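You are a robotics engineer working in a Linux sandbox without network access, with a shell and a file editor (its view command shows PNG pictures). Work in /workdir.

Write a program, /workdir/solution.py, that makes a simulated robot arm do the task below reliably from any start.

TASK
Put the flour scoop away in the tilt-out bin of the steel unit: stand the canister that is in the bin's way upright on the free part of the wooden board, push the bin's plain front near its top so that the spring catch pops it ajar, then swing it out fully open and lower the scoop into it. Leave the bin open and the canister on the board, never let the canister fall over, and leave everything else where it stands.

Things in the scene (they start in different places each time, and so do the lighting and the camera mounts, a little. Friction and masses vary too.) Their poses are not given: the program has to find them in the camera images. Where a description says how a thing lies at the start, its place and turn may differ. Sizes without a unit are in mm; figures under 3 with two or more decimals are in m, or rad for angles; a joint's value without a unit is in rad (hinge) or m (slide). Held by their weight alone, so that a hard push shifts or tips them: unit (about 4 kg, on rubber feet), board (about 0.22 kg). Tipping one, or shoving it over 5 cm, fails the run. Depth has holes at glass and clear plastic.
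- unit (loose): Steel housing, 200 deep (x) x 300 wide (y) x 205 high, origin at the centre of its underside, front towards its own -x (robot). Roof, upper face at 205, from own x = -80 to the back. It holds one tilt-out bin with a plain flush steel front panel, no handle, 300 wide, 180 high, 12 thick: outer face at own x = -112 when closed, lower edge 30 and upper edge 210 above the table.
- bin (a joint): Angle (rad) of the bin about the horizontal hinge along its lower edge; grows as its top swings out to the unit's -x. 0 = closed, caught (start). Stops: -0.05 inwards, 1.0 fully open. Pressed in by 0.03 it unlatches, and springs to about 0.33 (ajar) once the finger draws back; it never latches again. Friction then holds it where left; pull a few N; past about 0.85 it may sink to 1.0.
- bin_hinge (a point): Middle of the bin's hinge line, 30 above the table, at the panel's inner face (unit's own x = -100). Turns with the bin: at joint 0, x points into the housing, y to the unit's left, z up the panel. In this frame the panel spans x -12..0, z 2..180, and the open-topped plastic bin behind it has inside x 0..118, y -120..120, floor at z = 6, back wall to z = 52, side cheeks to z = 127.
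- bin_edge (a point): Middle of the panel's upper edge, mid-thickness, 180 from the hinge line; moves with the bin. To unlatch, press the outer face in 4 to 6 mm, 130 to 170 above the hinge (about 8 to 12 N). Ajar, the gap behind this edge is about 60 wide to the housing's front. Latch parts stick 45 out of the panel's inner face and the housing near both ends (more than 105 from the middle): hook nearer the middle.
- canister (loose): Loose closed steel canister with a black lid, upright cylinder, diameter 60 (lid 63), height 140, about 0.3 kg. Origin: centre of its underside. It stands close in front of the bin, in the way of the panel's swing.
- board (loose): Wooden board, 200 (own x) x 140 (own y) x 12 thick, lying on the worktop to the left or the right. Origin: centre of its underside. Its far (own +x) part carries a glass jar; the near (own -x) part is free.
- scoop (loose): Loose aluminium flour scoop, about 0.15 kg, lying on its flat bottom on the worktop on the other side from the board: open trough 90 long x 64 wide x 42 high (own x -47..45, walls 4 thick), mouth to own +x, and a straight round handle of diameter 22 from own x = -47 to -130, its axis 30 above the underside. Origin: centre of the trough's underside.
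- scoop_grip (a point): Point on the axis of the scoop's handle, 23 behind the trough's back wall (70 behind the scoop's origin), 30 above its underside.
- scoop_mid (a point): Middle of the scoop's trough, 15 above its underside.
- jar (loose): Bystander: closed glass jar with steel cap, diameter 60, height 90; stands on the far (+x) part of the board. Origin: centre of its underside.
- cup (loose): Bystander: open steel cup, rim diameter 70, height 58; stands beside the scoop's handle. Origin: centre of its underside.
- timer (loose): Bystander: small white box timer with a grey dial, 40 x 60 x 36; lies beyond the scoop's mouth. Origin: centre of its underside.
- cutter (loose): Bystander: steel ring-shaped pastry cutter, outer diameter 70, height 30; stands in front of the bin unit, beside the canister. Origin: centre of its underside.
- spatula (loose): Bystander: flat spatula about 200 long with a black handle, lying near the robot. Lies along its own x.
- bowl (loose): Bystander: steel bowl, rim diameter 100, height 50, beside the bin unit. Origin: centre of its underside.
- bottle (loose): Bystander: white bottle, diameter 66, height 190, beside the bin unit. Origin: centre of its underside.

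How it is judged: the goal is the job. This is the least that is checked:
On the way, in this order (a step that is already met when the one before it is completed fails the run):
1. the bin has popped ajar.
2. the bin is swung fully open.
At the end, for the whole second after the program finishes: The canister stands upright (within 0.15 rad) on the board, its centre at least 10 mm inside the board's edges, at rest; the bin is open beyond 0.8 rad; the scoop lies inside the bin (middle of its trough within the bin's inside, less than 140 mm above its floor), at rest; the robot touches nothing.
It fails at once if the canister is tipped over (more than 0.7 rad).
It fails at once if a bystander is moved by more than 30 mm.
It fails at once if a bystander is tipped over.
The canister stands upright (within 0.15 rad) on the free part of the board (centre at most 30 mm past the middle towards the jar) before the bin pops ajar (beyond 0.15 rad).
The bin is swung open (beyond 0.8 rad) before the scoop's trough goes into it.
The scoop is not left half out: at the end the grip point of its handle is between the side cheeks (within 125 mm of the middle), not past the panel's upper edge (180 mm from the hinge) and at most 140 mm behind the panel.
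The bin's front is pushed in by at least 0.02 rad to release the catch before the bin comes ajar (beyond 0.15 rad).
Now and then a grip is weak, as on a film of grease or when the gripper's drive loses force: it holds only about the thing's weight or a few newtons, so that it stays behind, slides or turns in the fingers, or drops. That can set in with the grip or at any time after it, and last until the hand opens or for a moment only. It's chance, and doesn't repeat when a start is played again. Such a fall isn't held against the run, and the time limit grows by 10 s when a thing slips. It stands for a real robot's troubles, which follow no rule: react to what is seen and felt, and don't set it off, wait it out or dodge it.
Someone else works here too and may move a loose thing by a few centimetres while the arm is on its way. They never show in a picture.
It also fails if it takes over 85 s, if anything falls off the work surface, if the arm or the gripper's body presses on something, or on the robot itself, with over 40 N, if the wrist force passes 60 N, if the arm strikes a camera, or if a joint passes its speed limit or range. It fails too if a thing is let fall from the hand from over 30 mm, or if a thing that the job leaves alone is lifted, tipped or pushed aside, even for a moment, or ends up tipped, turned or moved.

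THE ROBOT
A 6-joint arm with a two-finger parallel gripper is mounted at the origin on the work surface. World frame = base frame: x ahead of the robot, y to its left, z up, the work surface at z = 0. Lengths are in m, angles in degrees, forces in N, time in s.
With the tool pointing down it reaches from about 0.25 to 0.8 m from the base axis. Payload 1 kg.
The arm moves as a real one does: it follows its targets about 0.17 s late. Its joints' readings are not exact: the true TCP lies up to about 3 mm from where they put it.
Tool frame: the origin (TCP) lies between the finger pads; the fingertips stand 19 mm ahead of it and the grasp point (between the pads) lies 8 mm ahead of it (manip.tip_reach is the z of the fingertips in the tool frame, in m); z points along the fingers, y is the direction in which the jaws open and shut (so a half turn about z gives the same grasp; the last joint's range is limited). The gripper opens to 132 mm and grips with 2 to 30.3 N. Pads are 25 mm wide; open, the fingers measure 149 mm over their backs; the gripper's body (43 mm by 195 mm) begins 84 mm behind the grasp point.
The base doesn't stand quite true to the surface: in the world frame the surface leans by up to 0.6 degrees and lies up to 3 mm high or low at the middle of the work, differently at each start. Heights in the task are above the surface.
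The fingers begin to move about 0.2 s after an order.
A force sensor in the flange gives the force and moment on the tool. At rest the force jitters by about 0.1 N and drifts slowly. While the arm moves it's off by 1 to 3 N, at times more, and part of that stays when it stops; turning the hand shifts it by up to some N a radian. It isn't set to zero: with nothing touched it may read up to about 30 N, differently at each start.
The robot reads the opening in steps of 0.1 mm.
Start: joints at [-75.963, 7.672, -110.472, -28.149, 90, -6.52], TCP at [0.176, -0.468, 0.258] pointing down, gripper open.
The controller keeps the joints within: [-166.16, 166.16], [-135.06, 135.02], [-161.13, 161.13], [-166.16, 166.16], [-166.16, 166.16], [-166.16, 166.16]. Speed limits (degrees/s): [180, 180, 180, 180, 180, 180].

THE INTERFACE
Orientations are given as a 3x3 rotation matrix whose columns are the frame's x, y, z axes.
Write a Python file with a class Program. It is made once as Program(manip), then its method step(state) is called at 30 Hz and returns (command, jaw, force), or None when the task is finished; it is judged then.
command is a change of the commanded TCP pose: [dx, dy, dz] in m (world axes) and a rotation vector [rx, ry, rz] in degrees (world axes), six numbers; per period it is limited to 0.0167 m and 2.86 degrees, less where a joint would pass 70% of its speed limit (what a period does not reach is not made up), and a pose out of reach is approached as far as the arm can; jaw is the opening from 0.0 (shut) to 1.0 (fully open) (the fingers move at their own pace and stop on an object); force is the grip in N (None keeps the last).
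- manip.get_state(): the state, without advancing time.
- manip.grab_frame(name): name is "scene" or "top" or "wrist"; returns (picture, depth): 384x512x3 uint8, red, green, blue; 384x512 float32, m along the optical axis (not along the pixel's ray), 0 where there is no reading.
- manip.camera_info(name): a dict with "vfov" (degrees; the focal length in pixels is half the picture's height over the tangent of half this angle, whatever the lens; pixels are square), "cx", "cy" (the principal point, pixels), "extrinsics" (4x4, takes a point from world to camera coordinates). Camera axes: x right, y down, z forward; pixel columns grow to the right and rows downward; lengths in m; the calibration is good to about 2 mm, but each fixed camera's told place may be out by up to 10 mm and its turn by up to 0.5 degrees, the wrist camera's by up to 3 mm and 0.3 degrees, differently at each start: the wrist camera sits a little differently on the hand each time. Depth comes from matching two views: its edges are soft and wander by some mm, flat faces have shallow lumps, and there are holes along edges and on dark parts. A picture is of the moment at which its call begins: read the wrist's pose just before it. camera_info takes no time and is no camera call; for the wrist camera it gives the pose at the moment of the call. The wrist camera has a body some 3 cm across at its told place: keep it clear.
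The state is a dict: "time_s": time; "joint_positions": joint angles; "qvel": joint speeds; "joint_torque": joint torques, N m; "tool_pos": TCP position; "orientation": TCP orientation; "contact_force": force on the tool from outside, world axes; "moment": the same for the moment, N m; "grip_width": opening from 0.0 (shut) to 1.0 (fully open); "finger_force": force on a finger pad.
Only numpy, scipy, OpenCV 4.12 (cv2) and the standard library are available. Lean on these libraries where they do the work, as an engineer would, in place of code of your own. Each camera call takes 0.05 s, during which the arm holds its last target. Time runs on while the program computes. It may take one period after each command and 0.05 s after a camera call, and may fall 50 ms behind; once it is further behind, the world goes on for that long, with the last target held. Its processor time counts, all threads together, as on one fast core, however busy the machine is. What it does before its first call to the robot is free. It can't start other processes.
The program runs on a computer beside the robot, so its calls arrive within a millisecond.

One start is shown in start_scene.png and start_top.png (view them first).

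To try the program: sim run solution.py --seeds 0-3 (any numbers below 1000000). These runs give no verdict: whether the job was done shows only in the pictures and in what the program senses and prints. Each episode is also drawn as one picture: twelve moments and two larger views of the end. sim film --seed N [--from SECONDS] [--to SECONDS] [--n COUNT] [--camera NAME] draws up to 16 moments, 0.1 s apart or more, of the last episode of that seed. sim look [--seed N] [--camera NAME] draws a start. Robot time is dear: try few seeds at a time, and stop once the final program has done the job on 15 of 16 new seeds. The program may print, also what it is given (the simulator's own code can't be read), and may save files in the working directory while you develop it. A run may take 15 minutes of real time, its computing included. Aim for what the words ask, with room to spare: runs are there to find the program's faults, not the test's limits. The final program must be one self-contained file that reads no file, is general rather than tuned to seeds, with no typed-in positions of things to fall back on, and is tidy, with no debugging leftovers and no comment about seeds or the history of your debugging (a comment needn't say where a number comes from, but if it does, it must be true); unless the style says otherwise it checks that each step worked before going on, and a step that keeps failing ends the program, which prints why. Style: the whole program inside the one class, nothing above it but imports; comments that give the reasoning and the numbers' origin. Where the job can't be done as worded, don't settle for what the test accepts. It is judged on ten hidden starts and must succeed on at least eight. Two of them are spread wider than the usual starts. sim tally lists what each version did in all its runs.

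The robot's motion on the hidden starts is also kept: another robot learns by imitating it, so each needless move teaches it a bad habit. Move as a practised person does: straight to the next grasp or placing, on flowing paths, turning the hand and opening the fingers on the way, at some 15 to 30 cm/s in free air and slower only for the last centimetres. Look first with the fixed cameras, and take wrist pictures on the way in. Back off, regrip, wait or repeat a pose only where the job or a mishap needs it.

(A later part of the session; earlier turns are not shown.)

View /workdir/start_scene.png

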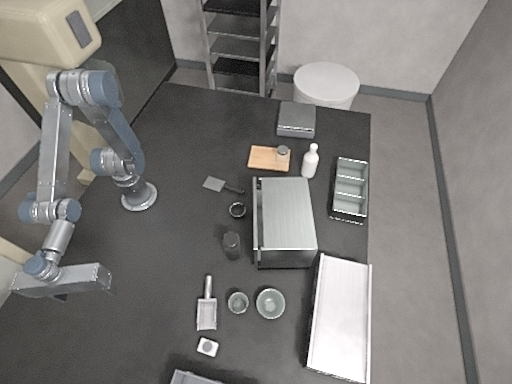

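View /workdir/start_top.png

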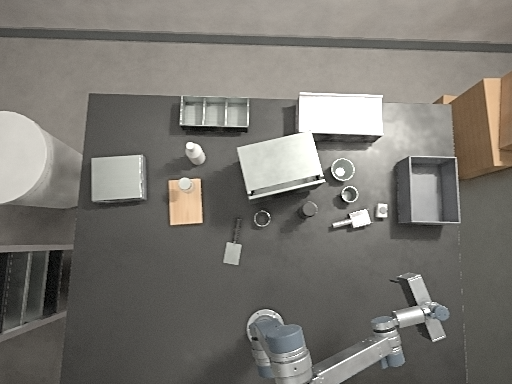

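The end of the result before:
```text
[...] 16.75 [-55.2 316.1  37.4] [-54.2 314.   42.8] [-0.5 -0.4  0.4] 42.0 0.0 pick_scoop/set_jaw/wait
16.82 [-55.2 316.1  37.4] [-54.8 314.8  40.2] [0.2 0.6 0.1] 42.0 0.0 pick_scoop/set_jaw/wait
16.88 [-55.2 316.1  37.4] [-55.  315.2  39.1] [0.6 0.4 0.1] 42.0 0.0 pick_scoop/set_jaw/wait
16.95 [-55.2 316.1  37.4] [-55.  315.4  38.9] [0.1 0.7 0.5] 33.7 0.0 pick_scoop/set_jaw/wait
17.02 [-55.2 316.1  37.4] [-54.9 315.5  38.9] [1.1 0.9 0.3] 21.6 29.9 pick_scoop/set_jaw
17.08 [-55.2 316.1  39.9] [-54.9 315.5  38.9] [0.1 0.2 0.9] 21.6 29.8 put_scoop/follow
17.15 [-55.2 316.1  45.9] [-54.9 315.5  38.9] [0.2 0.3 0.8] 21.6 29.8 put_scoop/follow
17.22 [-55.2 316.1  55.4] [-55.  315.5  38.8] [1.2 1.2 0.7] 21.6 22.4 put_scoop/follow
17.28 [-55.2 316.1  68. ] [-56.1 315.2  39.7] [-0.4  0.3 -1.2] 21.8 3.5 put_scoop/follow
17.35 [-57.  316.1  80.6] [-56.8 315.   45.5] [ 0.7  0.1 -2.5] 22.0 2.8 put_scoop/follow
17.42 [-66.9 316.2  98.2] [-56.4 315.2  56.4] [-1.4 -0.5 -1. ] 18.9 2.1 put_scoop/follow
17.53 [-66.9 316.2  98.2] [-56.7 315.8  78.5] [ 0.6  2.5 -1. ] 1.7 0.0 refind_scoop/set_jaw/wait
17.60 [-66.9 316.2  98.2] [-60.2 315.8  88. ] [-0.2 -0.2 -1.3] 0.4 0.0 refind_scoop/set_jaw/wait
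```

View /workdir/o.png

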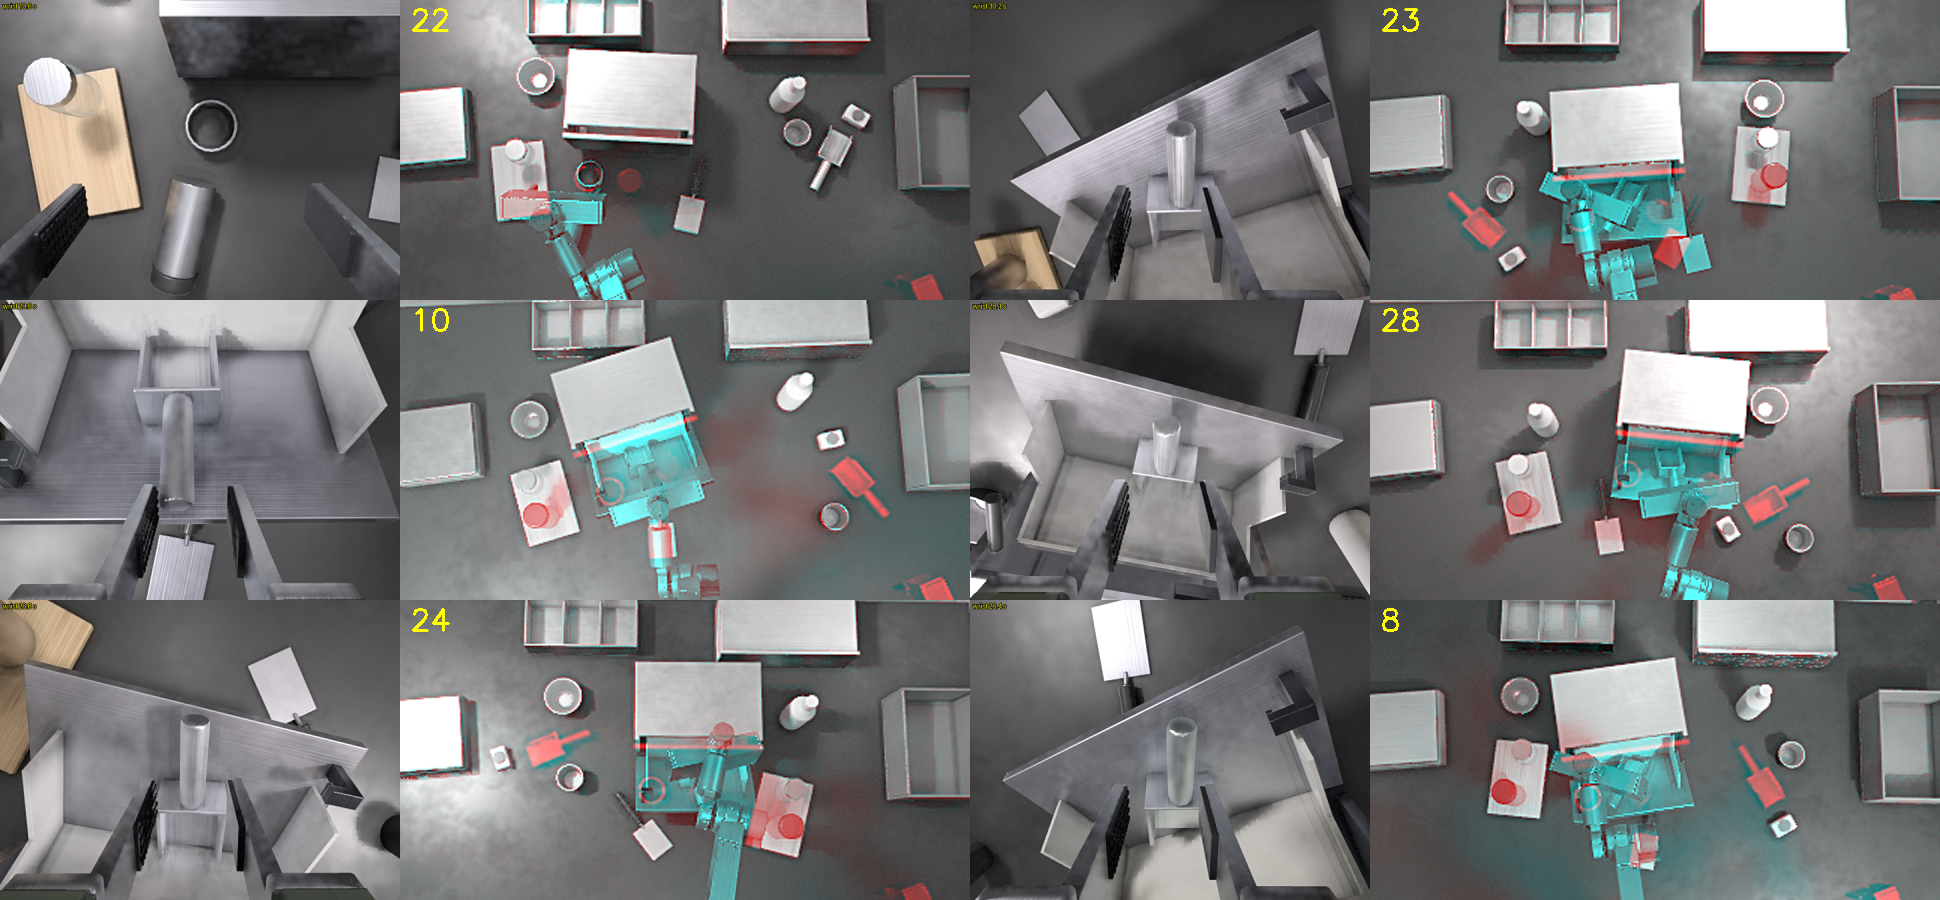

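```bash
cd /workdir; sed -n '420,830p' solution.py
```

```bash
cd /workdir; sed -n '831,$p' solution.py; awk 'length>120' solution.py | wc -l
```

```text
        points = points[(self.scoop_distance(own) < 0.010) & (points[:, 2] > lowest + 0.012)]
        if len(points) < 150:
            return None
        frame, share = self.fit_scoop(points, frame, self.world([-0.06, 0, 0.03], frame), free)
        return frame if share > least else None

    def discover_scoop(self, points):
        """The scoop in any attitude, among the points that stand clear of everything known."""
        points = points[points[:, 2] > np.median(points[points[:, 2] < 0.012, 2].tolist() or [0]) + 0.008][::2]
        points = points[self.distance(points) > 0.011]
        labels, best = self.patches(points, 3), (None, 0.6)
        for label in np.flatnonzero(np.bincount(labels) > 100):
            patch = points[labels == label]
            axis = np.linalg.eigh(np.cov(patch.T))[1][:, 2]
            low, high = np.percentile(patch @ axis, [1, 99])
            if not 0.11 < high - low < 0.24:
                continue
            centre = patch.mean(0) + axis * ((low + high) / 2 - patch.mean(0) @ axis)
            for sign, quarter in self.lattice([1, -1], range(4)):
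                axes = self.level_axes(sign * axis) @ self.about("x", quarter * np.pi / 2)
                start = centre - 0.008 * self.UP - axes @ [-0.042, 0, 0.026], axes
                found = self.fit_scoop(patch, start, centre, self.ALL_WAYS, 15)
                best = max(best, found, key=lambda candidate: candidate[1])
        return best[0]

    def patches(self, points, bridge):
        """Labels the points by connected patch in plan, bridging gaps of that many map cells."""
        mask, cells = np.zeros(self.MAP_SHAPE, np.uint8), self.map_cells(points)
        mask[cells] = 1
        return cv2.connectedComponents(cv2.dilate(mask, np.ones((bridge, bridge))))[1][cells]

    def survey(self):
        """Finds everything from above, coarsely over the whole worktop and then finely."""
        points, colours = self.look_top()
        fine = np.radians(np.arange(-6, 7))

        def need(spot, name):
            if spot is None:
                raise RuntimeError(f"the {name} is not to be seen")
            return spot

        def outline(chosen, name):
            """Centre and direction of the longer side of the largest patch of chosen points."""
            labels = self.patches(need(points[chosen] if chosen.any() else None, name), 2)
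            patch = points[chosen][labels == np.bincount(labels).argmax(), :2]
            centre, (a, b), angle = cv2.minAreaRect(patch.astype(np.float32))
            return np.array([*centre, np.radians(angle if a > b else angle + 90)])

        guess = outline(points[:, 2] > 0.19, "unit")
        guess[2] = guess[2] % np.pi - np.pi / 2                   # the front faces the robot
        self.unit = need(self.find_unit(points, guess, 0.05, 1.5 * fine, 0.004), "unit")
        before_panel = np.r_[self.world([-0.2, 0, 0], self.frame(self.unit))[:2], 0]
        self.canister = need(self.find_canister(points, before_panel, 0.17, 0.004), "canister")
        guess = outline(self.wooden(colours) & (points[:, 2] < 0.03), "board")
        self.board = need(self.find_board(points, colours, guess, 0.05, 2 * fine, 0.004), "board")
        x, y, z = self.local(points, self.frame(self.board)).T
        on_board = (np.abs(x) < 0.105) & (np.abs(y) < 0.075)
        jar = x[on_board & (np.abs(z - 0.102) < 0.015)]
        if len(jar) and np.median(jar) < 0:                       # own +x is the jar's end
            self.board[2] += np.pi
        self.scoop = need(self.search_scoop(points, colours), "scoop")

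        # What is left is clutter. Thin rims read low from this far, so low things get 15 mm more.
        in_unit, in_scoop = self.local(points, self.frame(self.unit)), self.local(points, self.scoop)
        known = ((np.abs(in_unit[:, :2]) < [0.13, 0.17]).all(1)
                 | (np.hypot(*(points[:, :2] - self.canister[:2]).T) < 0.05)
                 | on_board & (points[:, 2] < 0.026)
                 | ((np.abs(in_scoop[:, :2] + [0.085, 0]) < [0.057, 0.023]).all(1)
                    | (np.abs(in_scoop[:, :2]) < [0.06, 0.044]).all(1)) & (points[:, 2] < 0.055))
        self.clutter = points[~known & (points[:, 2] > 0.016)]
        self.clutter[:, 2] += np.where(self.clutter[:, 2] < 0.06, 0.015, 0.005)
        self.unit[3] = self.canister[3] = self.board[3] = 0.0     # heights are better left to the wrist camera
        self.unit_from_top = self.unit[:2].copy()

    def search_scoop(self, points, colours):
        """The frame of the scoop lying anywhere in the top camera's view, or None."""
        middle = np.r_[self.MAP_CORNER + np.array(self.MAP_SHAPE) * self.MAP_CELL / 2, 0]
        spot = self.find_scoop(points, colours, middle, 0.62, np.radians(np.arange(0, 360, 10)), 0.006)
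        if spot is not None:
            spot = self.find_scoop(points, colours, spot, 0.02, np.radians(np.arange(-10, 11, 2)), 0.003)
        return None if spot is None else self.frame(np.r_[spot, 0])

    def align_top_camera(self):
        """Takes the top camera's error from where the wrist camera has since seen the unit. More than
        its mounting allows (10 mm and half a degree) means that the unit has been moved instead."""
        error = self.unit[:2] - self.unit_from_top
        if np.abs(error).max() < 0.025:
            self.top_error = error

    # ------------------------------------------------------------------ planning

    def map_obstacles(self, with_canister):
        """For each layer of height, the plan distance to whatever reaches up to it."""
        step = 0.0035
        across = np.arange(-0.15, 0.1501, step)
        parts = [self.clutter + np.r_[self.top_error, 0],
                 self.world(self.lattice(np.arange(-0.08, 0.1, step), across, [0.205]), self.frame(self.unit)),
                 self.world(self.lattice([-0.1, -0.095, -0.09, -0.085], across[np.abs(across) > 0.105], [0.205]),
                            self.frame(self.unit))]
        panel = self.lattice([-0.012, -0.008, -0.004, 0], across, np.arange(0, 0.1801, step))
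        # As the wrist camera shows them: latch parts up to 158, and cheeks only 60 deep above the back wall.
        latches = self.lattice(np.arange(0, 0.046, step), across[np.abs(np.abs(across) - 0.122) < 0.017], [0.146, 0.152, 0.158])
        cheeks = self.lattice(np.arange(0, 0.119, step), [-0.122, 0.122], np.arange(0, 0.128, step))
        cheeks = cheeks[(cheeks[:, 0] < 0.062) | (cheeks[:, 2] < 0.054)]
        parts.append(self.world(np.vstack([panel, latches, cheeks]), self.bin_frame(self.bin_angle)))
        if with_canister:
            lid = self.lattice(np.arange(-0.032, 0.033, step), np.arange(-0.032, 0.033, step), [0.140])
            parts.append(self.world(lid[np.hypot(lid[:, 0], lid[:, 1]) < 0.032], self.frame(self.canister)))
        points = np.vstack(parts)
        heights = np.zeros(self.MAP_SHAPE)
        np.maximum.at(heights, self.map_cells(points), points[:, 2])
        self.field = self.MAP_CELL * np.dstack([
            cv2.distanceTransform((heights < layer - 0.006).astype(np.uint8), cv2.DIST_L2, 5) for layer in self.LAYERS])

    def map_cells(self, points):
        cells = np.clip((points[..., :2] - self.MAP_CORNER) / self.MAP_CELL, 0, np.array(self.MAP_SHAPE) - 1).astype(int)
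        return cells[..., 0], cells[..., 1]

    def distance(self, points):
        above = np.maximum(points[..., 2:] - self.LAYERS, 0).astype(np.float32)
        return np.sqrt((np.minimum(self.field[self.map_cells(points)], 1) ** 2 + above ** 2).min(-1))

    def clearance(self, poses, opening, load=None):
        """Least gap, for each pose, between the obstacles and hand, wrist, forearm and load
        (points in the tool frame); negative where the arm cannot take the pose with ease."""
        back = opening / 2 + 0.0085
        hand = np.vstack([self.lattice([-0.0125, 0.0125], [-back, back], [0.019, -0.01, -0.04]),
                          self.lattice([-0.022, 0.022], np.linspace(-0.098, 0.098, 9), [-0.072]),
                          self.lattice([-0.022, 0.022], [-0.098, 0.098], [-0.1, -0.13])])
        parts = np.vstack([[0.077, 0.002, -0.137], hand] + ([] if load is None else [load]))    # the camera first
        points = poses[:, None, :3] + parts @ self.axes(poses).transpose(0, 2, 1)
        gaps = self.distance(points)
        gaps[:, 0] -= 0.02
        gaps[:, 1:13] += 0.008 if opening else 1.0     # the fingers are guided by the wrist camera and need less room
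        joints, links = self.arm(poses)
        link_gaps = np.minimum(self.distance(links), links[..., 2]) - [0.04, 0.045, 0.04, 0.07, 0.06]
        q = np.degrees(joints)
        easy = ((q[:, 2] < -20) & (q[:, 2] > -155) & (np.abs(q[:, 3]) < 125) & (np.abs(q[:, 4] - 90) < 50)
                & (np.abs(q[:, 5]) < 161) & (points[:, 13:len(hand) + 1, 2].min(1) > self.unit[3] + 0.018))
        return np.where(easy, np.minimum(gaps.min(1), link_gaps.min(1)), -1.0)

    @staticmethod
    def rounded(corners, rounds=4):
        """Chaikin's corner cutting; the ends and their directions are kept."""
        path = np.array(corners)
        for _ in range(rounds):
            cut = np.stack([0.75 * path[:-1] + 0.25 * path[1:], 0.25 * path[:-1] + 0.75 * path[1:]], 1)
            path = np.vstack([path[0], cut.reshape(-1, 6), path[-1]])
        return path

    def resampled(self, path, spacing):
        along = np.r_[0, np.cumsum(np.linalg.norm(np.diff(path, axis=0) * np.repeat([1, self.TURN_ARM], 3), axis=1))]
        even = np.linspace(0, max(along[-1], 1e-4), max(int(along[-1] / spacing), 2) + 1)
        return np.column_stack([np.interp(even, along, column) for column in path.T]), even

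    def route(self, goal, leave, arrive, opening, load=None, flare=0.04):
        """A flowing path that goes straight out by `leave` and comes straight in from `arrive` (offsets
        from its ends, lengthened where they end too close to something), bends over another `flare`,
        and between them arches up or back no more than is needed."""
        def clear_of(pose, offset):
            ends = pose + np.outer([1, 1.4, 1.8, 2.4, 3], np.r_[offset, 0, 0, 0])
            return ends[np.minimum(self.clearance(ends, opening, load), 0.012).argmax()]

        first, last = clear_of(self.pose, leave), clear_of(goal, arrive)
        out, back_in = (np.r_[flare * v / max(np.linalg.norm(v), 0.025), 0, 0, 0] for v in (leave, arrive))
        back = -self.frame(self.unit)[1][:, 0]
        best = (np.inf, None)
        for rise, retreat in sorted(self.lattice([0, 0.03, 0.06, 0.1, 0.15, 0.2], [0, 0.04, 0.09]), key=sum):
            arch = np.r_[rise * self.UP + retreat * back, 0, 0, 0]
            a, b, steep = first + out, last + back_in, 0.6 * arch * (rise > 0.05)
            curve = self.rounded([first, a + steep, 0.7 * a + 0.3 * b + arch, 0.3 * a + 0.7 * b + arch, b + steep, last])
            poses, along = self.resampled(curve, 0.012)
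            gaps = self.clearance(poses, opening, load)
            # 25 mm of room on the way; near the ends, about what the ends themselves have.
            wanted = np.clip(np.minimum(gaps[0] + 0.1 * along, gaps[-1] + 0.1 * along[::-1]) - 0.005, 0.005, 0.025)
            lack = np.maximum(wanted - gaps, 0).sum()
            best = min(best, (20 * lack + rise + retreat, curve), key=lambda candidate: candidate[0])
            if lack == 0:
                break
        if best[0] > 10:
            raise RuntimeError("there is no free path")
        return np.vstack([self.pose, best[1], goal])

    def cramped(self, goal, opening):
        """Whether the correction to a goal has taken it somewhere with too little room."""
        planned, corrected = self.clearance(np.array([goal, goal + self.shift]), opening)
        return corrected < min(planned, 0.016) - 0.008

    def prices(self, poses, costs, arrive, opening, load=None, room=0.025):
        """The poses' costs plus a charge for lack of room at them or on the way in; over 10 is unusable."""
        before = poses.copy()
        before[:, :3] += arrive
        gaps = np.minimum(self.clearance(poses, opening, load), self.clearance(before, opening, load))
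        return costs + 200 * np.clip(room - gaps, 0, 0.05) + 10 * (gaps < 0.004)

    # ------------------------------------------------------------------ moving

    def command(self):
        """The step towards the wanted pose, kept inside the controller's limits (16.7 mm, 2.86 degrees,
        4.2 degrees a joint), because what the controller cuts off would be lost."""
        poses = np.array([self.sent, self.pose])
        joints, (old, new) = self.arm(poses)[0], self.axes(poses)
        excess = max(1.0, np.linalg.norm(self.pose[:3] - self.sent[:3]) / 0.016,
                     np.degrees(Rotation.from_matrix(new @ old.T).magnitude()) / 2.75,
                     np.degrees(np.abs(joints[1] - joints[0]).max()) / 3.8)
        change = (self.pose - self.sent) / excess
        self.sent = self.sent + change
        return np.r_[change[:3], Rotation.from_matrix(self.axes(self.sent) @ old.T).as_rotvec(degrees=True)]

    def wait(self, seconds):
        end = self.now() + seconds
        while self.now() < end:
            yield

    def push(self, baseline=None):
        """Force on the tool beyond a baseline; by default the reading of about half a second ago,
        since the sensor's zero wanders."""
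        if baseline is None:
            baseline = np.median(self.forces[-24:-8] or self.forces, 0)
        return np.mean(self.forces[-2:], 0) - baseline

    def halt(self, coast=0.0):
        """Takes back the motion that the lagging arm has not yet made, but for a share `coast` of it."""
        self.pose = self.pose.copy()
        self.pose[:3] += (1 - coast) * (self.manip.get_state()["tool_pos"] - self.pose[:3])

    def follow(self, path, watch=None, speed=CRUISE, creep=(0.02, 0.06), entry=0.0):
        """Runs along a path, slowing for bends and to creep[1] m/s for the last creep[0] m.

        watch(left) is called each period with the length left. It may return a string, which ends
        the move and is returned, or set self.shift, a correction that is blended in; the hand does
        not go into the last `entry` m until it is lined up, and backs out of them for a large one.
        An unexpected knock returns "blocked".
        """
        path, along = self.resampled(path, 0.002)
        ds, left = along[1], along[-1] - along
        bend = np.r_[0, np.linalg.norm(np.diff(path[:, :3], 2, axis=0), axis=1) / ds ** 2, 0]
        bend = np.convolve(np.pad(bend, 4), np.ones(9) / 9, "valid")
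        top = np.minimum(speed, np.sqrt(1.3 * self.ACCEL / np.maximum(bend, 1e-3)))
        # No spurt between a bend and the nearer end.
        middle = len(top) // 2
        for stretch in (top[middle:], top[middle::-1]):
            stretch[:] = np.minimum(stretch, np.maximum(np.minimum.accumulate(stretch), 0.16))
        top[left <= creep[0]] = np.minimum(top[left <= creep[0]], creep[1])
        top[[0, -1]] = 0.01
        ramp = 2 * self.ACCEL * along
        squared = np.minimum(np.minimum.accumulate(top ** 2 - ramp) + ramp,
                             np.minimum.accumulate((top ** 2 + ramp)[::-1])[::-1] - ramp)
        times = np.r_[0, np.cumsum(2 * ds / (np.sqrt(squared[1:]) + np.sqrt(squared[:-1])))]
        self.shift, shifted, drift = np.zeros(6), np.zeros(6), np.zeros(6)
        clock, before, pace = 0.0, self.now() - 1 / 30, 1.0
        while True:
            remaining = np.interp(clock, times, left)
            outcome = watch(remaining) if watch else None
            # Backing out of a contact is never a knock.
            if not outcome and clock > 0.4 and np.linalg.norm(self.push()) > 18:
                self.halt()
                outcome = "blocked"
            if outcome:
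                return outcome
            # Time lost to a picture is made up, as far as one period's step allows.
            now = self.now()
            dt, before = min(now - before, 0.06), now
            error = self.shift - shifted
            misfit = np.linalg.norm(error * np.repeat([1, 0.1], 3))
            lined_up = misfit < 0.006 + 0.6 * max(remaining - entry, 0) or not entry
            too_deep = remaining < entry - 0.01 and misfit > 0.015 and clock > 0
            drift += 0.45 * (error * min(6.0, 0.15 / max(misfit, 1e-6)) * (not too_deep) - drift)
            shifted += drift / 30
            pace += 0.35 * ((-1 if too_deep else lined_up) - pace)
            clock = min(clock + pace * dt, times[-1])
            self.pose = np.array([np.interp(clock, times, column) for column in path.T]) + shifted
            yield
            if clock >= times[-1] and misfit < 0.001:
                return None

    def moved_by(self, distance):
        return np.linalg.norm(self.shift * np.repeat([1, 0.1], 3)) > distance

    def due(self, every=0.25):
        return self.now() - self.last_look > every

    def tool(self):
        return self.state["tool_pos"], self.state["orientation"]

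    def width(self):
        return self.state["grip_width"] * self.FULL_JAW

    def grip_weak(self):
        """The pads' force falls to a third or less when a thing slides in them."""
        return self.state["finger_force"] < 0.6 * self.GRIP

    def set_jaw(self, opening):
        """Moves the fingers and waits until they have got there or stopped on something."""
        self.opening = opening
        yield from self.wait(0.3)
        for _ in range(45):
            before = self.width()
            yield
            if abs(self.width() - opening) < 0.004 or abs(self.width() - before) < 0.0003:
                return

    def touch_down(self, band):
        """A watch that stops the hand when its load meets a support within the last `band` m."""
        baseline = []

        def watch(left):
            if left > band:
                return None
            if not baseline:
                baseline.append(np.median(self.forces[-6:], 0))
            if self.push(baseline[0])[2] > 4.0:
                self.halt()
                return "down"
        return watch

    def feel_on(self, down):
        """Goes on sinking, by up to 15 mm, when the planned height has brought no touch."""
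        for _ in range(30):
            if down(0):
                return "down"
            self.pose = self.pose - [0, 0, 0.0005, 0, 0, 0]
            yield
        return "no support felt"

    def rise_to_look(self, height):
        """Backs straight out along the fingers and goes on up to at least that height, opening the view."""
        clear = self.pose + np.r_[-0.06 * self.axes(self.pose)[:, 2], 0, 0, 0]
        top = clear.copy()
        top[2] = max(height, clear[2] + 0.015)
        yield from self.follow(self.rounded([self.pose, clear, top]), creep=(0, 1))
        yield from self.wait(0.1)

    # ------------------------------------------------------------------ the canister

    def canister_grasp(self, yaw, lean):
        """The pads' middle (they run from 35 mm behind the TCP to 19 ahead) on the axis, 85 mm up: just
        above the centre of mass, and as deep as leaves the gripper's body 7 mm clear of the lid."""
        return self.hand_at(self.world([0, 0, 0.085], self.frame(self.canister)), [0, 0, -0.008], yaw, lean)

    def pick_canister(self):
        opening, arrive = self.FULL_JAW, 0.09 * self.UP
        self.map_obstacles(with_canister=False)
        options = self.lattice(np.radians([0, -12, 12, -25, 25]), self.LEAN + np.radians([0, 7, 14, -6, -12]))
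        poses = np.array([self.canister_grasp(self.unit[2] + turn, lean) for turn, lean in options])
        goal = poses[self.prices(poses, np.abs(options - options[0]).sum(1), arrive, opening, room=0.015).argmin()]
        path = self.route(goal, np.zeros(3), arrive, opening)
        self.opening, sightings = opening, []

        def watch(left):
            if 0.04 < left < 0.23 and self.due(0.2):
                points, _, _ = self.look_wrist()
                self.track_unit(points)
                spot = self.find_canister(points, self.canister, 0.08, 0.002, self.canister[3])
                sightings.append(spot is not None)
                if spot is not None:
                    self.canister = spot
                    self.shift[:3] = self.canister_grasp(goal[3], goal[5])[:3] - goal[:3]
                    if left > 0.1 and self.moved_by(0.02) and self.cramped(goal, opening):
                        return "moved"
            if left < 0.1 and sightings and not any(sightings[-2:]):
                return "not seen"

        outcome = yield from self.follow(path, watch, entry=0.09)
        if outcome:
            return outcome
        return (yield from self.grip_canister())

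    def grip_canister(self):
        yield from self.set_jaw(0.0)
        self.foot, self.axis = self.local(self.frame(self.canister)[0], self.tool()), self.tool()[1][2]
        return None if 0.055 < self.width() < 0.068 else "missed"

    def measure_canister(self, points, tool):
        """Updates the held canister's foot and axis (in the tool frame) from its lid; returns how far it has slid."""
        rel = self.local(points, tool) - self.foot
        along = rel @ self.axis
        lid = (np.linalg.norm(rel - np.outer(along, self.axis), axis=1) < 0.022) & (along > 0.05)
        if lid.sum() < 100:
            return 0.0
        slid = 0.140 - np.median(along[lid])
        if slid > 0.004:
            self.foot = self.foot - slid * self.axis
        normal = np.linalg.eigh(np.cov(rel[lid & (np.abs(along - 0.140 + slid) < 0.01)].T))[1][:, 0]
        swing = np.cross(self.axis, normal * np.sign(normal @ self.axis))[1]     # only about the jaws' axis
        if abs(swing) > 0.06:
            turn = self.about("y", np.arcsin(swing))
            self.foot, self.axis = turn @ self.foot, turn @ self.axis
        return slid

    def put_canister(self):
        lean, sink = self.pose[5], np.array([0, 0, 0.004, 0, 0, 0])    # aim a little low and stop on touch
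        # Its outline; the lowest 12 mm are left out as the map already adds 15 mm to low things.
        turn, height = self.lattice(np.arange(8) * np.pi / 4, [0.012, 0.07]).T
        body = np.c_[0.03 * np.cos(turn), 0.03 * np.sin(turn), height] @ self.tool()[1]
        self.map_obstacles(with_canister=False)

        def goal_for(x, y, yaw):
            return self.hand_at(self.world([x, y, 0.012], self.frame(self.board)), self.foot, yaw, lean) - sink

        def best_place():
            """The middle of the free half if there is room there for the hand and for the panel's swing;
            the hand turns no more than it must."""
            options = self.lattice([-0.045, -0.055], [0, -0.015, 0.015, -0.03, 0.03],
                                   self.pose[3] + np.radians([0, -25, 25, -50, 50, -80, 80]))
            at = self.local(self.world(options * [1, 1, 0], self.frame(self.board)), self.frame(self.unit))
            out_of_swing = np.maximum(np.abs(at[:, 1]) - 0.150, -0.260 - at[:, 0]) - 0.032
            costs = np.abs(options - options[0]) @ [20, 20, 1] + 200 * np.maximum(0.025 - out_of_swing, 0)
            poses = np.array([goal_for(*option) for option in options])
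            return options[self.prices(poses, costs, 0.07 * self.UP, 0.085).argmin()]
```

```text
        def watch(left):
            if self.grip_weak():
                return "slipping"
            risen = self.state["tool_pos"][2] - start[2]
            if left > 0.025 and (self.due(0.3 if left < 0.22 else 0.5) or risen > 0.012 and self.last_look < began):
                points, colours, tool = self.look_wrist()
                if self.measure_canister(points, tool) > 0.008:
                    return "slipping"
                spot = self.find_board(points, colours, self.board, 0.07, np.radians([0, -3, 3, -7, 7, -12, 12]), 0.004)
                if spot is not None:
                    self.board = spot
                self.shift = goal_for(*place) - goal
                if left > 0.05 and self.moved_by(0.02) and self.cramped(goal, 0.085):
                    return "moved"
            return down(left)

        # Carried just above the 30 mm cutter: should it slide, it is still between the fingers when it lands.
        leave, gripped_foot = 0.04 * self.UP, self.foot
        for tries_left in range(self.TRIES, 0, -1):
            place, down, start, began = best_place(), self.touch_down(0.012), self.pose.copy(), self.now()
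            goal = goal_for(*place)
            self.last_look = began - 0.01
            path = self.route(goal, leave, 0.028 * self.UP, 0.06, self.foot + body, flare=0.018)
            outcome = yield from self.follow(path, watch, speed=0.24, creep=(0.012, 0.02), entry=0.025)
            leave = np.zeros(3)
            if outcome is None:
                yield from self.feel_on(down)
            if outcome in (None, "down"):
                break
            if outcome == "moved" and tries_left > 1:
                continue
            self.say(f"canister: {outcome}")
            self.halt(coast=0.4 * (outcome == "slipping"))
            yield from self.wait(0.3)
            points, _, tool = self.look_wrist()
            self.measure_canister(points, tool)
            if self.width() < 0.045:
                outcome = "dropped"
                break
            # If the grip holds again, go on where it has hardly slid or has nothing to stand on.
            hardly = tries_left == self.TRIES and np.linalg.norm(self.foot - gripped_foot) < 0.006
            if self.grip_weak() or tries_left == 1 or not hardly and self.ground_under(self.world(self.foot, tool))[1]:
                yield from self.lower_canister()
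                break
            leave = max(self.canister[3] + 0.04 - self.world(self.foot, tool)[2], 0) * self.UP
        self.canister = np.insert(self.world(self.foot, self.tool()), 2, 0)
        if outcome == "dropped":
            return outcome
        yield from self.set_jaw(0.085)
        return None if self.on_free_part(0.025) else "set down on the way"

    def ground_under(self, foot):
        """The height of the worktop or board there, and whether the canister can stand on it:
        clear of other things and not astride the board's edge."""
        beyond_edge = (np.abs(self.local(foot, self.frame(self.board))[:2]) - [0.100, 0.070]).max()
        ground = self.board[3] + 0.012 if beyond_edge < 0 else self.canister[3]
        at_start = np.linalg.norm(foot[:2] - self.canister[:2]) < 0.01
        return ground, at_start or not -0.02 < beyond_edge < 0.033 and self.distance(np.r_[foot[:2], 0]) > 0.035

    def lower_canister(self):
        """Stands the held canister down close by, righting it about its foot if it has swung. If it is over
        something, it is first eased off along the jaws' axis, in which even slippery pads can push it."""
        foot = self.world(self.foot, self.tool())
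        ground, safe = self.ground_under(foot)
        if not safe and foot[2] > ground + 0.006:
            for offset in sorted(np.arange(-0.12, 0.121, 0.01), key=abs):
                aside = np.r_[offset * self.tool()[1][:2, 1], 0]
                goal = self.pose + np.r_[aside, 0, 0, 0]
                if self.ground_under(foot + aside)[1] and self.clearance(goal[None], 0.085)[0] > 0.01:
                    yield from self.follow(np.array([self.pose, goal]), speed=0.1)
                    yield from self.wait(0.2)
                    points, _, tool = self.look_wrist()
                    self.measure_canister(points, tool)
                    break
        origin, axes = self.tool()
        foot = self.world(self.foot, (origin, axes))
        right = Rotation.align_vectors([self.UP], [axes @ self.axis])[0].as_matrix()
        stand = np.r_[foot[:2], min(foot[2], self.ground_under(foot)[0]) - 0.002]
        goal = self.pose_of(stand + right @ (origin - foot), right @ axes)
        yield from self.follow(np.array([self.pose, goal]), self.touch_down(0.015), speed=0.1, creep=(0.012, 0.025))
        yield from self.wait(0.15)

    def regrip_canister(self):
        """Takes a new grip on the canister that stands between the open fingers."""
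        spot = self.find_canister(self.look_wrist()[0], self.canister, 0.03, 0.002, self.canister[3])
        if spot is None:
            return "not seen"
        self.canister = spot
        path = np.array([self.pose, self.canister_grasp(self.pose[3], np.clip(self.pose[5], 0, 2 * self.LEAN))])
        return (yield from self.follow(path, speed=0.15)) or (yield from self.grip_canister())

    def on_free_part(self, margin):
        """Whether the canister's centre is that far inside the board's edges, and short of its middle."""
        x, y, _ = self.local(self.frame(self.canister)[0], self.frame(self.board))
        return -0.100 + margin < x < 0.0 and abs(y) < 0.070 - margin

    def move_canister(self):
        board_from_top, take = self.board, self.pick_canister
        for _ in range(self.TRIES + 1):
            outcome = yield from take()
            if not outcome:
                self.align_top_camera()
                if self.board is board_from_top:
                    self.board = board_from_top + np.r_[self.top_error, 0, self.canister[3]]
                outcome = yield from self.put_canister()
            if not outcome:
                self.say("the canister is on the board")
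                return
            self.say(f"canister: {outcome}")
            take = self.regrip_canister if outcome == "set down on the way" else self.pick_canister
            if outcome not in ("moved", "set down on the way"):
                yield from self.refind_canister()
        raise RuntimeError("the canister could not be moved to the board")

    def canister_stands(self, camera):
        """Whether that camera shows the canister upright and well inside the board's free part."""
        points = self.look_wrist()[0] if camera == "wrist" else self.look_top()[0] + np.r_[self.top_error, self.board[3]]
        spot = self.find_canister(points, self.canister, 0.06, 0.003, self.canister[3])
        if spot is None:
            return False
        self.canister = spot
        return self.on_free_part(0.012)

    def refind_canister(self):
        """Lets go, rises clear and finds the canister again."""
        yield from self.set_jaw(self.FULL_JAW)
        yield from self.rise_to_look(0.25)
        spot = self.find_canister(self.look_wrist()[0], self.canister, 0.2, 0.003, 0.006)
        if spot is None:
            spot = self.find_canister(self.look_top()[0] + np.r_[self.top_error, 0], self.canister, 0.25, 0.004, 0.006)
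        if spot is None:
            raise RuntimeError("the canister is not to be seen standing")
        self.canister = spot

    # ------------------------------------------------------------------ the bin

    def finger_on_panel(self, angle, radius, off, side, lean=LEAN):
        """The shut fingers' leading corner at `radius` up the panel and `off` behind its inner face;
        side is +1 for the corner that pushes and -1 for the one that pulls."""
        point = self.world([off, 0, radius], self.bin_frame(angle))
        return self.hand_at(point, [side * 0.0125, 0, self.manip.tip_reach], self.unit[2], lean)

    def pop_bin(self, leave, depth):
        """Presses the panel 155 mm above the hinge, `depth` beyond first touch."""
        beyond = 0.012                                                 # how far past the seen face to feel for it

        def goal_now():
            return self.finger_on_panel(0.0, 0.155, -0.012 + beyond, +1)

        def inward():
            return self.frame(self.unit)[1][:, 0]

        self.map_obstacles(with_canister=True)
        goal, start, baseline = goal_now(), self.pose.copy(), None
        unchecked = ["wrist", "top"] if leave[2] > 0 else []
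        path = self.route(goal, leave, -(beyond + 0.04) * inward(), 0.06)

        def watch(left):
            nonlocal baseline
            if self.state["tool_pos"][2] > start[2] + 0.8 * leave[2] or left < 0.1:
                self.opening = 0.0
                # The canister is checked in passing: from just above it, or else once the arm has moved on.
                if unchecked and (unchecked[0] == "wrist" or left < 0.1):
                    if self.canister_stands(unchecked.pop(0)):
                        unchecked.clear()
                    elif not unchecked:
                        raise RuntimeError("the canister is not standing on the board")
            if beyond + 0.03 < left < 0.22 and self.due(0.35):
                self.track_unit(self.look_wrist()[0])
                self.shift = goal_now() - goal
            if left > beyond + 0.002:
                baseline = np.median(self.forces[-6:], 0)
            elif (baseline - self.state["contact_force"]) @ inward() > 4.0:     # the catch's spring is preloaded
                return "touch"

        outcome = yield from self.follow(path, watch, creep=(beyond + 0.007, 0.02), entry=beyond + 0.01)
        if outcome != "touch":
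            return outcome or "not felt"
        touch = self.state["tool_pos"] @ inward()
        for _ in range(30):
            load = -self.push(baseline) @ inward()
            # The unit would tip at about 20 N this high up.
            if load > 15 or self.state["tool_pos"] @ inward() > touch + depth:
                break
            to_go = touch + depth + 0.0012 - self.pose[:3] @ inward()           # the arm gives about 1 mm
            self.pose = self.pose + np.r_[inward() * np.clip(to_go, -0.002, 0.02 / 30), 0, 0, 0]
            yield
        return None

    def pull_bin(self, lead_in):
        """Goes by the lead-in poses and over the panel's edge, dips behind the panel and draws it along
        its arc to the stop. Breaks off if the panel turns out not to be at the angle expected."""
        radius, expected, looked = 0.158, self.bin_angle, False
        over, dip = (self.finger_on_panel(expected, r, 0.018, -1) for r in (0.21, radius - 0.004))
        rise = np.r_[(lead_in or [self.pose])[-1][:2], over[2] + 0.006, over[3:]]
        # With the unit near the base the hand straightens as it pulls, lest the elbow fold too far.
        for lean in self.LEAN - np.radians([0, 10, 20, 30]):
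            arc = [self.finger_on_panel(angle, radius, 0.0, -1, now)
                   for angle, now in np.linspace([expected + 0.1, self.LEAN], [0.995, lean], 6)]
            if np.degrees(self.arm(np.array(arc))[0][:, 2].min()) > -147:
                break
        baseline = None

        def watch(left):
            nonlocal looked, baseline
            if not looked and self.state["tool_pos"][2] > over[2] - 0.02:
                looked, baseline = True, np.median(self.forces[-6:], 0)
                angle = self.measure_bin(self.look_wrist()[0])
                self.bin_angle = expected if angle is None else angle
                if abs(self.bin_angle - expected) > 0.06:
                    return "elsewhere"
            if looked and np.linalg.norm(self.push(baseline)) > (9 if left < 0.012 else 15):
                self.halt()
                return "stop"

        path = self.rounded([self.pose] + lead_in + [rise, over, dip] + arc)
        if (yield from self.follow(path, watch, speed=0.15, creep=(0.01, 0.03))) != "elsewhere":
            yield from self.wait(0.1)
            angle = self.measure_bin(self.look_wrist()[0])
            self.bin_angle = self.bin_angle if angle is None else angle

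    def open_bin(self):
        # 0.03 rad at this height is 4.7 mm, the stop 7.8 mm, and the arm gives about 1 mm.
        leave, depth = 0.085 * self.UP, 0.0057
        for _ in range(self.TRIES + 1):
            lead_in = []
            if self.bin_angle < 0.15:
                self.bin_angle = 0.0
                outcome = yield from self.pop_bin(leave, depth)
                if outcome:
                    self.say(f"bin: press {outcome}")
                back = -self.frame(self.unit)[1][:, 0]
                leave, depth = 0.03 * back, depth + 0.0007
                # Drawing back lets the panel spring ajar, its edge some 60 mm out.
                self.bin_angle, lead_in = 0.33, [self.pose + np.r_[0.075 * back, 0, 0, 0]]
            yield from self.pull_bin(lead_in)
            self.say(f"the bin stands at {self.bin_angle:.2f} rad")
            if self.bin_angle > 0.93:
                self.bin_angle = 1.0
                return
        raise RuntimeError("the bin does not open")

    # ------------------------------------------------------------------ the scoop

    def scoop_grasps(self, options):
        """Hand poses across the handle for rows of (flip, roll, lean, along): `along` behind the scoop's
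        origin, leaning back over the handle and rolled about it; flip puts the camera on the handle's side."""
        flip, roll, lean, along = options.T
        axes = self.level_axes(self.scoop[1][:, 0]) @ self.about("XYZ", np.c_[roll, -lean, np.pi * flip]) @ self.DOWN
        grip = self.world(np.c_[-along, 0 * along, 0 * along + 0.030], self.scoop)
        # The fingertips reach 13 mm past the handle's axis, or as far as keeps their corners 7 mm off the table.
        room = grip[:, 2] - self.world(self.SCOOP_HULL, self.scoop)[:, 2].min() - 0.007
        corner = np.abs(axes[:, 2, :2]) @ [0.0125, self.SCOOP_OPENING / 2 + 0.0085]
        past = np.minimum((room - corner) / -axes[:, 2, 2], 0.013)
        return self.pose_of(grip - (self.manip.tip_reach - past)[:, None] * axes[:, :, 2], axes), past

    def scoop_in_hand(self, pose):
        """The scoop's frame in the tool's, were it gripped from this pose."""
        axes = self.axes(pose)
        return self.local(self.scoop[0], (pose[:3], axes)), axes.T @ self.scoop[1]

    def plan_laying(self, held, start):
        """Where the hand lays the held scoop, and the price of it: flat on the open panel, mouth down by the
        bin's floor, skewed or off the middle if that suits the arm. A scoop that has swung down in the
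        fingers is stood on its mouth instead, with the hand leaning much as it does now."""
        bin_ = self.bin_frame(self.bin_angle)
        skews = np.radians([0, -15, 15, -30, 30, -45, 45])
        # A scoop that has fallen on its side or back is laid in the same way up.
        up = self.scoop[1][2]
        lying = self.about("x", np.round(np.arctan2(up[1], up[2]) / (np.pi / 2)) * np.pi / 2)
        flat = bin_[1] @ self.about("y", np.pi / 2) @ self.about("z", skews) @ lying @ held[1].T
        skew, flip, lean = self.lattice(skews[:5], [0, np.pi], np.radians([0, -15, 15, -30, 30])).T
        stood = self.axes(np.c_[np.zeros((len(skew), 3)), self.unit[2] + flip + skew, 0 * skew, start[5] + lean])
        axes = np.tile(np.concatenate([flat, stood]), (3, 1, 1))
        side = np.repeat([0, -0.025, 0.025], len(axes) // 3)
        costs = np.tile(np.r_[np.abs(skews), 1 + np.abs(skew) + 2 * np.abs(lean)], 3) + 8 * np.abs(side)

        # It touches the panel and stops 7 mm short of the floor, which is 6 up the panel;
        # stood on its mouth it keeps further off, to clear the roof.
        in_bin = bin_[1].T @ axes @ held[1]
        steep = -in_bin[:, 0, 0]
        hull = self.SCOOP_HULL @ in_bin.transpose(0, 2, 1)
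        origin = np.c_[-hull[..., 0].min(1), side - (in_bin @ [-0.03, 0, 0.02])[:, 1], 0.013 + 0.03 * steep - hull[..., 2].min(1)]
        poses = self.pose_of(self.world(origin, bin_) - axes @ held[0], axes)
        costs += (0.4 * np.abs(poses[:, 3] - start[3]) + 2 * np.maximum(np.arccos(-axes[:, 2, 2]) - 0.35, 0) + steep
                  + 10 * ((steep < -0.05) | (in_bin[:, 2, 0] > -0.3)))
        prices = self.prices(poses, costs, self.way_in(), 0, room=0.02)
        return poses[prices.argmin()], prices.min()

    def way_in(self):
        """The last straight stretch into the open bin, about halfway between its panel and its floor."""
        return 0.06 * self.bin_frame(self.bin_angle)[1] @ [0.75, 0, 0.66]

    def plan_scoop(self):
        """The grasp that has room at both ends of the carry and turns the hand least. A lean near the
        open panel's 33 degree slope lets the hand lay the scoop down standing upright. The best place is
        near the trough, for its weight, but far enough back for leaning fingertips to miss its wall."""
        options = self.lattice([0, 1], np.radians([0, -11, 11, -21, 21, -30, 30, -38, 38]),
                               np.radians([26, 17, 7, -5, 36]), [0.073, 0.092, 0.11])
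        poses, past = self.scoop_grasps(options)
        costs = (0.4 * np.abs(poses[:, 3] - self.pose[3]) + np.abs(options - options[0]) @ [0, 2.5, 2, 25]
                 + 300 * np.maximum(0.006 - past, 0) + 10 * (past < 0.001))
        arrive = -0.06 * self.axes(poses)[:, :, 2]
        prices = self.prices(poses, costs, arrive, self.SCOOP_OPENING, room=0.018)
        best = (np.inf, 0)
        for index in np.argsort(prices)[:8]:
            if prices[index] < best[0] - 0.3:
                best = min(best, (prices[index] + self.plan_laying(self.scoop_in_hand(poses[index]), poses[index])[1], index))
        if best[0] > 12:
            raise RuntimeError("there is no room to grasp the scoop")
        return options[best[1]], poses[best[1]], arrive[best[1]]

    def track_scoop(self, points, colours):
        """The lying scoop's frame from a wrist picture, or None."""
        origin, axes = self.scoop
        if axes[2, 2] < 0.98 or origin[2] > 0.02:                      # not flat on the worktop
            return self.settle_scoop(points, self.scoop, self.ALL_WAYS)
        guess = np.r_[origin[:2], np.arctan2(axes[1, 0], axes[0, 0])]
        spot = self.find_scoop(points, colours, guess, 0.07, np.radians([0, -5, 5, -10, 10, -16, 16, -23, 23]), 0.003)
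        if spot is None:
            return None
        floor = np.median(points[np.abs(points[:, 2]) < 0.012, 2])
        return self.settle_scoop(points, self.frame(np.r_[spot, floor]), [2, 3, 4, 5])

    def pick_scoop(self, leave):
        opening = self.SCOOP_OPENING
        option, goal, arrive = self.plan_scoop()
        path = self.route(goal, leave, arrive, opening)
        sightings, start = [], self.now()

        def watch(left):
            if self.now() > start + 0.4:
                self.opening = opening
            if 0.025 < left < 0.19 and self.due(0.2):
                found = self.track_scoop(*self.look_wrist()[:2])
                sightings.append(found is not None)
                if found is not None:
                    self.scoop = found
                    self.shift = self.scoop_grasps(option[None])[0][0] - goal
                    if left > 0.05 and self.moved_by(0.01) and self.cramped(goal, opening):
                        return "moved"
            if left < 0.045 and sightings and not any(sightings[-2:]):
                return "not seen"

        outcome = yield from self.follow(path, watch, entry=0.04)
        if outcome:
            return outcome
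        self.held = self.scoop_in_hand(self.pose)
        yield from self.set_jaw(0.0)
        return None if 0.017 < self.width() < 0.028 else "missed"

    def measure_held(self, points, tool):
        """The scoop's frame in the tool's, or None if too little of it shows. In a weak grip it swings
        about the jaws' axis, rolls about its handle and slides."""
        near = self.local(points, tool)
        chosen = (np.linalg.norm(near, axis=1) < 0.17) & (np.abs(near[:, 1]) < 0.045) & (points[:, 2] > 0.016)
        near = near[chosen][self.distance(points[chosen]) > 0.015]
        if len(near) < 150:
            return None
        near, pivot, on_handle = near[::len(near) // 120], np.array([0, 0, 0.006]), np.array([0, 0, 0.030])
        held, share = self.fit_scoop(near, self.held, pivot, [1, 3, 5])
        if share > 0.8:
            return held
        swing, roll = self.lattice(np.radians(np.arange(-120, 121, 12)), np.radians([0, -30, 30, -60, 60])).T
        swings = self.about("y", swing)
        axes = swings @ self.held[1] @ self.about("x", roll)
        origins = pivot + swings @ (self.world(on_handle, self.held) - pivot) - axes @ on_handle
        best = np.minimum(self.scoop_distance((near - origins[:, None]) @ axes), 0.015).sum(1).argmin()
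        other, other_share = self.fit_scoop(near, (origins[best], axes[best]), pivot, [0, 1, 2, 3, 5])
        if other_share > share + 0.15:
            held, share = other, other_share
        return held if share > 0.55 else None

    def put_scoop(self):
        gripped, leave, wary_until = self.pose.copy(), 0.04 * self.UP, self.now() + 0.7

        def watch(left):
            nonlocal wary_until
            if self.width() < 0.012:
                return "dropped"
            if self.grip_weak():
                wary_until = self.now() + 0.4
            # Pictures come thick at lift-off, when the grip feels weak, and before going into the bin.
            every = 0.2 if self.now() < wary_until else 0.35 if left < 0.15 else 0.8
            if left > 0.03 and self.state["tool_pos"][2] > gripped[2] + 0.015 and self.due(every):
                points, _, tool = self.look_wrist()
                held = self.measure_held(points, tool)
                if held is not None and np.linalg.norm(self.world(self.SCOOP_HULL, held) - load, axis=1).max() > 0.015:
                    self.held = held
                    return "turned"
                if held is not None:
                    self.shift[:3] = self.axes(goal) @ (load - self.world(self.SCOOP_HULL, held)).mean(0)
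                if self.track_open_bin(points[np.linalg.norm(points - self.world(load.mean(0), tool), axis=1) > 0.1]):
                    return "moved"
            return down(left)

        for _ in range(3 * self.TRIES):
            goal = self.plan_laying(self.held, self.pose)[0]
            goal[:3] -= 0.004 * self.bin_frame(self.bin_angle)[1][:, 0]    # aim a little low and stop on touch
            load, down = self.world(self.SCOOP_HULL, self.held), self.touch_down(0.014)
            outcome = yield from self.follow(self.route(goal, leave, self.way_in(), 0, load), watch, creep=(0.014, 0.025))
            leave = 0.01 * self.UP
            if outcome == "moved":
                self.say("the unit has been moved")
                self.map_obstacles(with_canister=True)
                continue
            if outcome != "turned":
                break
            self.say("scoop: it has turned in the fingers")
            lowest = self.world(self.world(self.SCOOP_HULL, self.held), self.tool())[:, 2].min()
            if lowest < gripped[2] - 0.01 and np.linalg.norm(self.state["tool_pos"][:2] - gripped[:2]) < 0.04:
                # Its mouth has not left the worktop: put it back rather than drag it among the other things.
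                above = np.r_[gripped[:2], self.state["tool_pos"][2], gripped[3:]]
                down = self.touch_down(0.02)
                yield from self.follow(self.rounded([self.pose, above, gripped + [0, 0, 0.003, 0, 0, 0]]),
                                       lambda left: "dropped" if self.width() < 0.012 else down(left), 0.12, (0.02, 0.03))
                return "slipped"
            yield from self.wait(0.3)                                  # let it finish its swing
            points, _, tool = self.look_wrist()
            self.held = self.measure_held(points, tool) or self.held
            if self.width() < 0.012:
                return "dropped"
        if outcome not in (None, "down"):
            return outcome
        if outcome is None:
            yield from self.feel_on(down)                              # a weak grip may pass on no touch at all
        yield from self.lay_flat()
        return None

    def lay_flat(self):
        """If the scoop stands on its mouth, lowers its handle to the panel, letting it turn in a light
        grip while its mouth slides down to the floor."""
        bin_, tool = self.bin_frame(self.bin_angle), self.tool()
        hull = self.local(self.world(self.world(self.SCOOP_HULL[self.SCOOP_HULL[:, 0] > 0], self.held), tool), bin_)
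        mouth, hand = hull[hull[:, 0].argmin()], self.local(tool[0], bin_)
        steep = np.arcsin(-(tool[1] @ self.held[1][:, 0]) @ bin_[1][:, 0])
        if steep < 0.2:
            return
        self.force, self.held = 5.0, None
        share = np.linspace(0, 1, 8)
        arc = mouth + self.about("y", -share * (steep - 0.1)) @ (hand - mouth)
        arc[:, 2] -= share ** 2 * max(mouth[2] - 0.03, 0)
        path = np.tile(self.pose, (len(share), 1))
        path[:, :3] += self.world(arc, bin_) - tool[0]
        baseline = np.median(self.forces[-30:], 0)

        def watch(left):
            if left < 0.7 * np.linalg.norm(arc[-1] - arc[0]) and np.linalg.norm(self.push(baseline)) > 7:
                self.halt()
                return "jammed"

        yield from self.follow(path, watch, speed=0.08)

    def stowed(self):
        """The trough's middle is within the bin's inside, and the grip short of the panel's upper edge."""
        middle, grip = self.local(self.world([[0, 0, 0.015], [-0.07, 0, 0.03]], self.scoop), self.bin_frame(self.bin_angle))
        return 0 < middle[0] < 0.11 and 0 < middle[2] < 0.13 and max(abs(middle[1]), abs(grip[1])) < 0.115 \
            and grip[0] < 0.13 and grip[2] < 0.17

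    def refind_scoop(self):
        """Lets go and finds the scoop: where the hand left it, or wherever it has fallen. The hand rises
        only as far as it takes to see it."""
        expected = None
        if self.held and self.opening == 0 and self.width() > 0.012:
            origin, axes = self.tool()
            expected = self.world(self.held[0], (origin, axes)), axes @ self.held[1]
        yield from self.set_jaw(self.SCOOP_OPENING)
        self.force = self.GRIP
        for height in (0.0, 0.24, 0.34):
            if height or expected or self.pose[2] < 0.07:
                yield from self.rise_to_look(height)
            else:
                yield from self.wait(0.2)                              # for the fallen scoop to come to rest
            points = self.look_wrist()[0]
            found = expected and self.settle_scoop(points[self.distance(points) > 0.005], expected, self.ALL_WAYS, 0.85)
            found = found or self.discover_scoop(points)
            if found:
                break
        else:
            points, colours = self.look_top()
            found = self.search_scoop(points + np.r_[self.top_error, 0], colours)
        if not found:
            raise RuntimeError("the scoop is lost from sight")
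        self.scoop = found

    def stow_scoop(self):
        self.align_top_camera()
        self.scoop = self.scoop[0] + np.r_[self.top_error, self.unit[3]], self.scoop[1]
        self.map_obstacles(with_canister=True)
        leave = 0.035 * self.UP + 0.01 * self.frame(self.unit)[1][:, 0]     # off the panel
        for _ in range(self.TRIES + 1):
            outcome = (yield from self.pick_scoop(leave)) or (yield from self.put_scoop())
            leave = np.zeros(3)
            if outcome:
                self.say(f"scoop: {outcome}")
            if outcome != "moved":
                yield from self.refind_scoop()
                if self.stowed():
                    self.say("the scoop is in the bin")
                    return
        raise RuntimeError("the scoop could not be laid in the bin")
11
```

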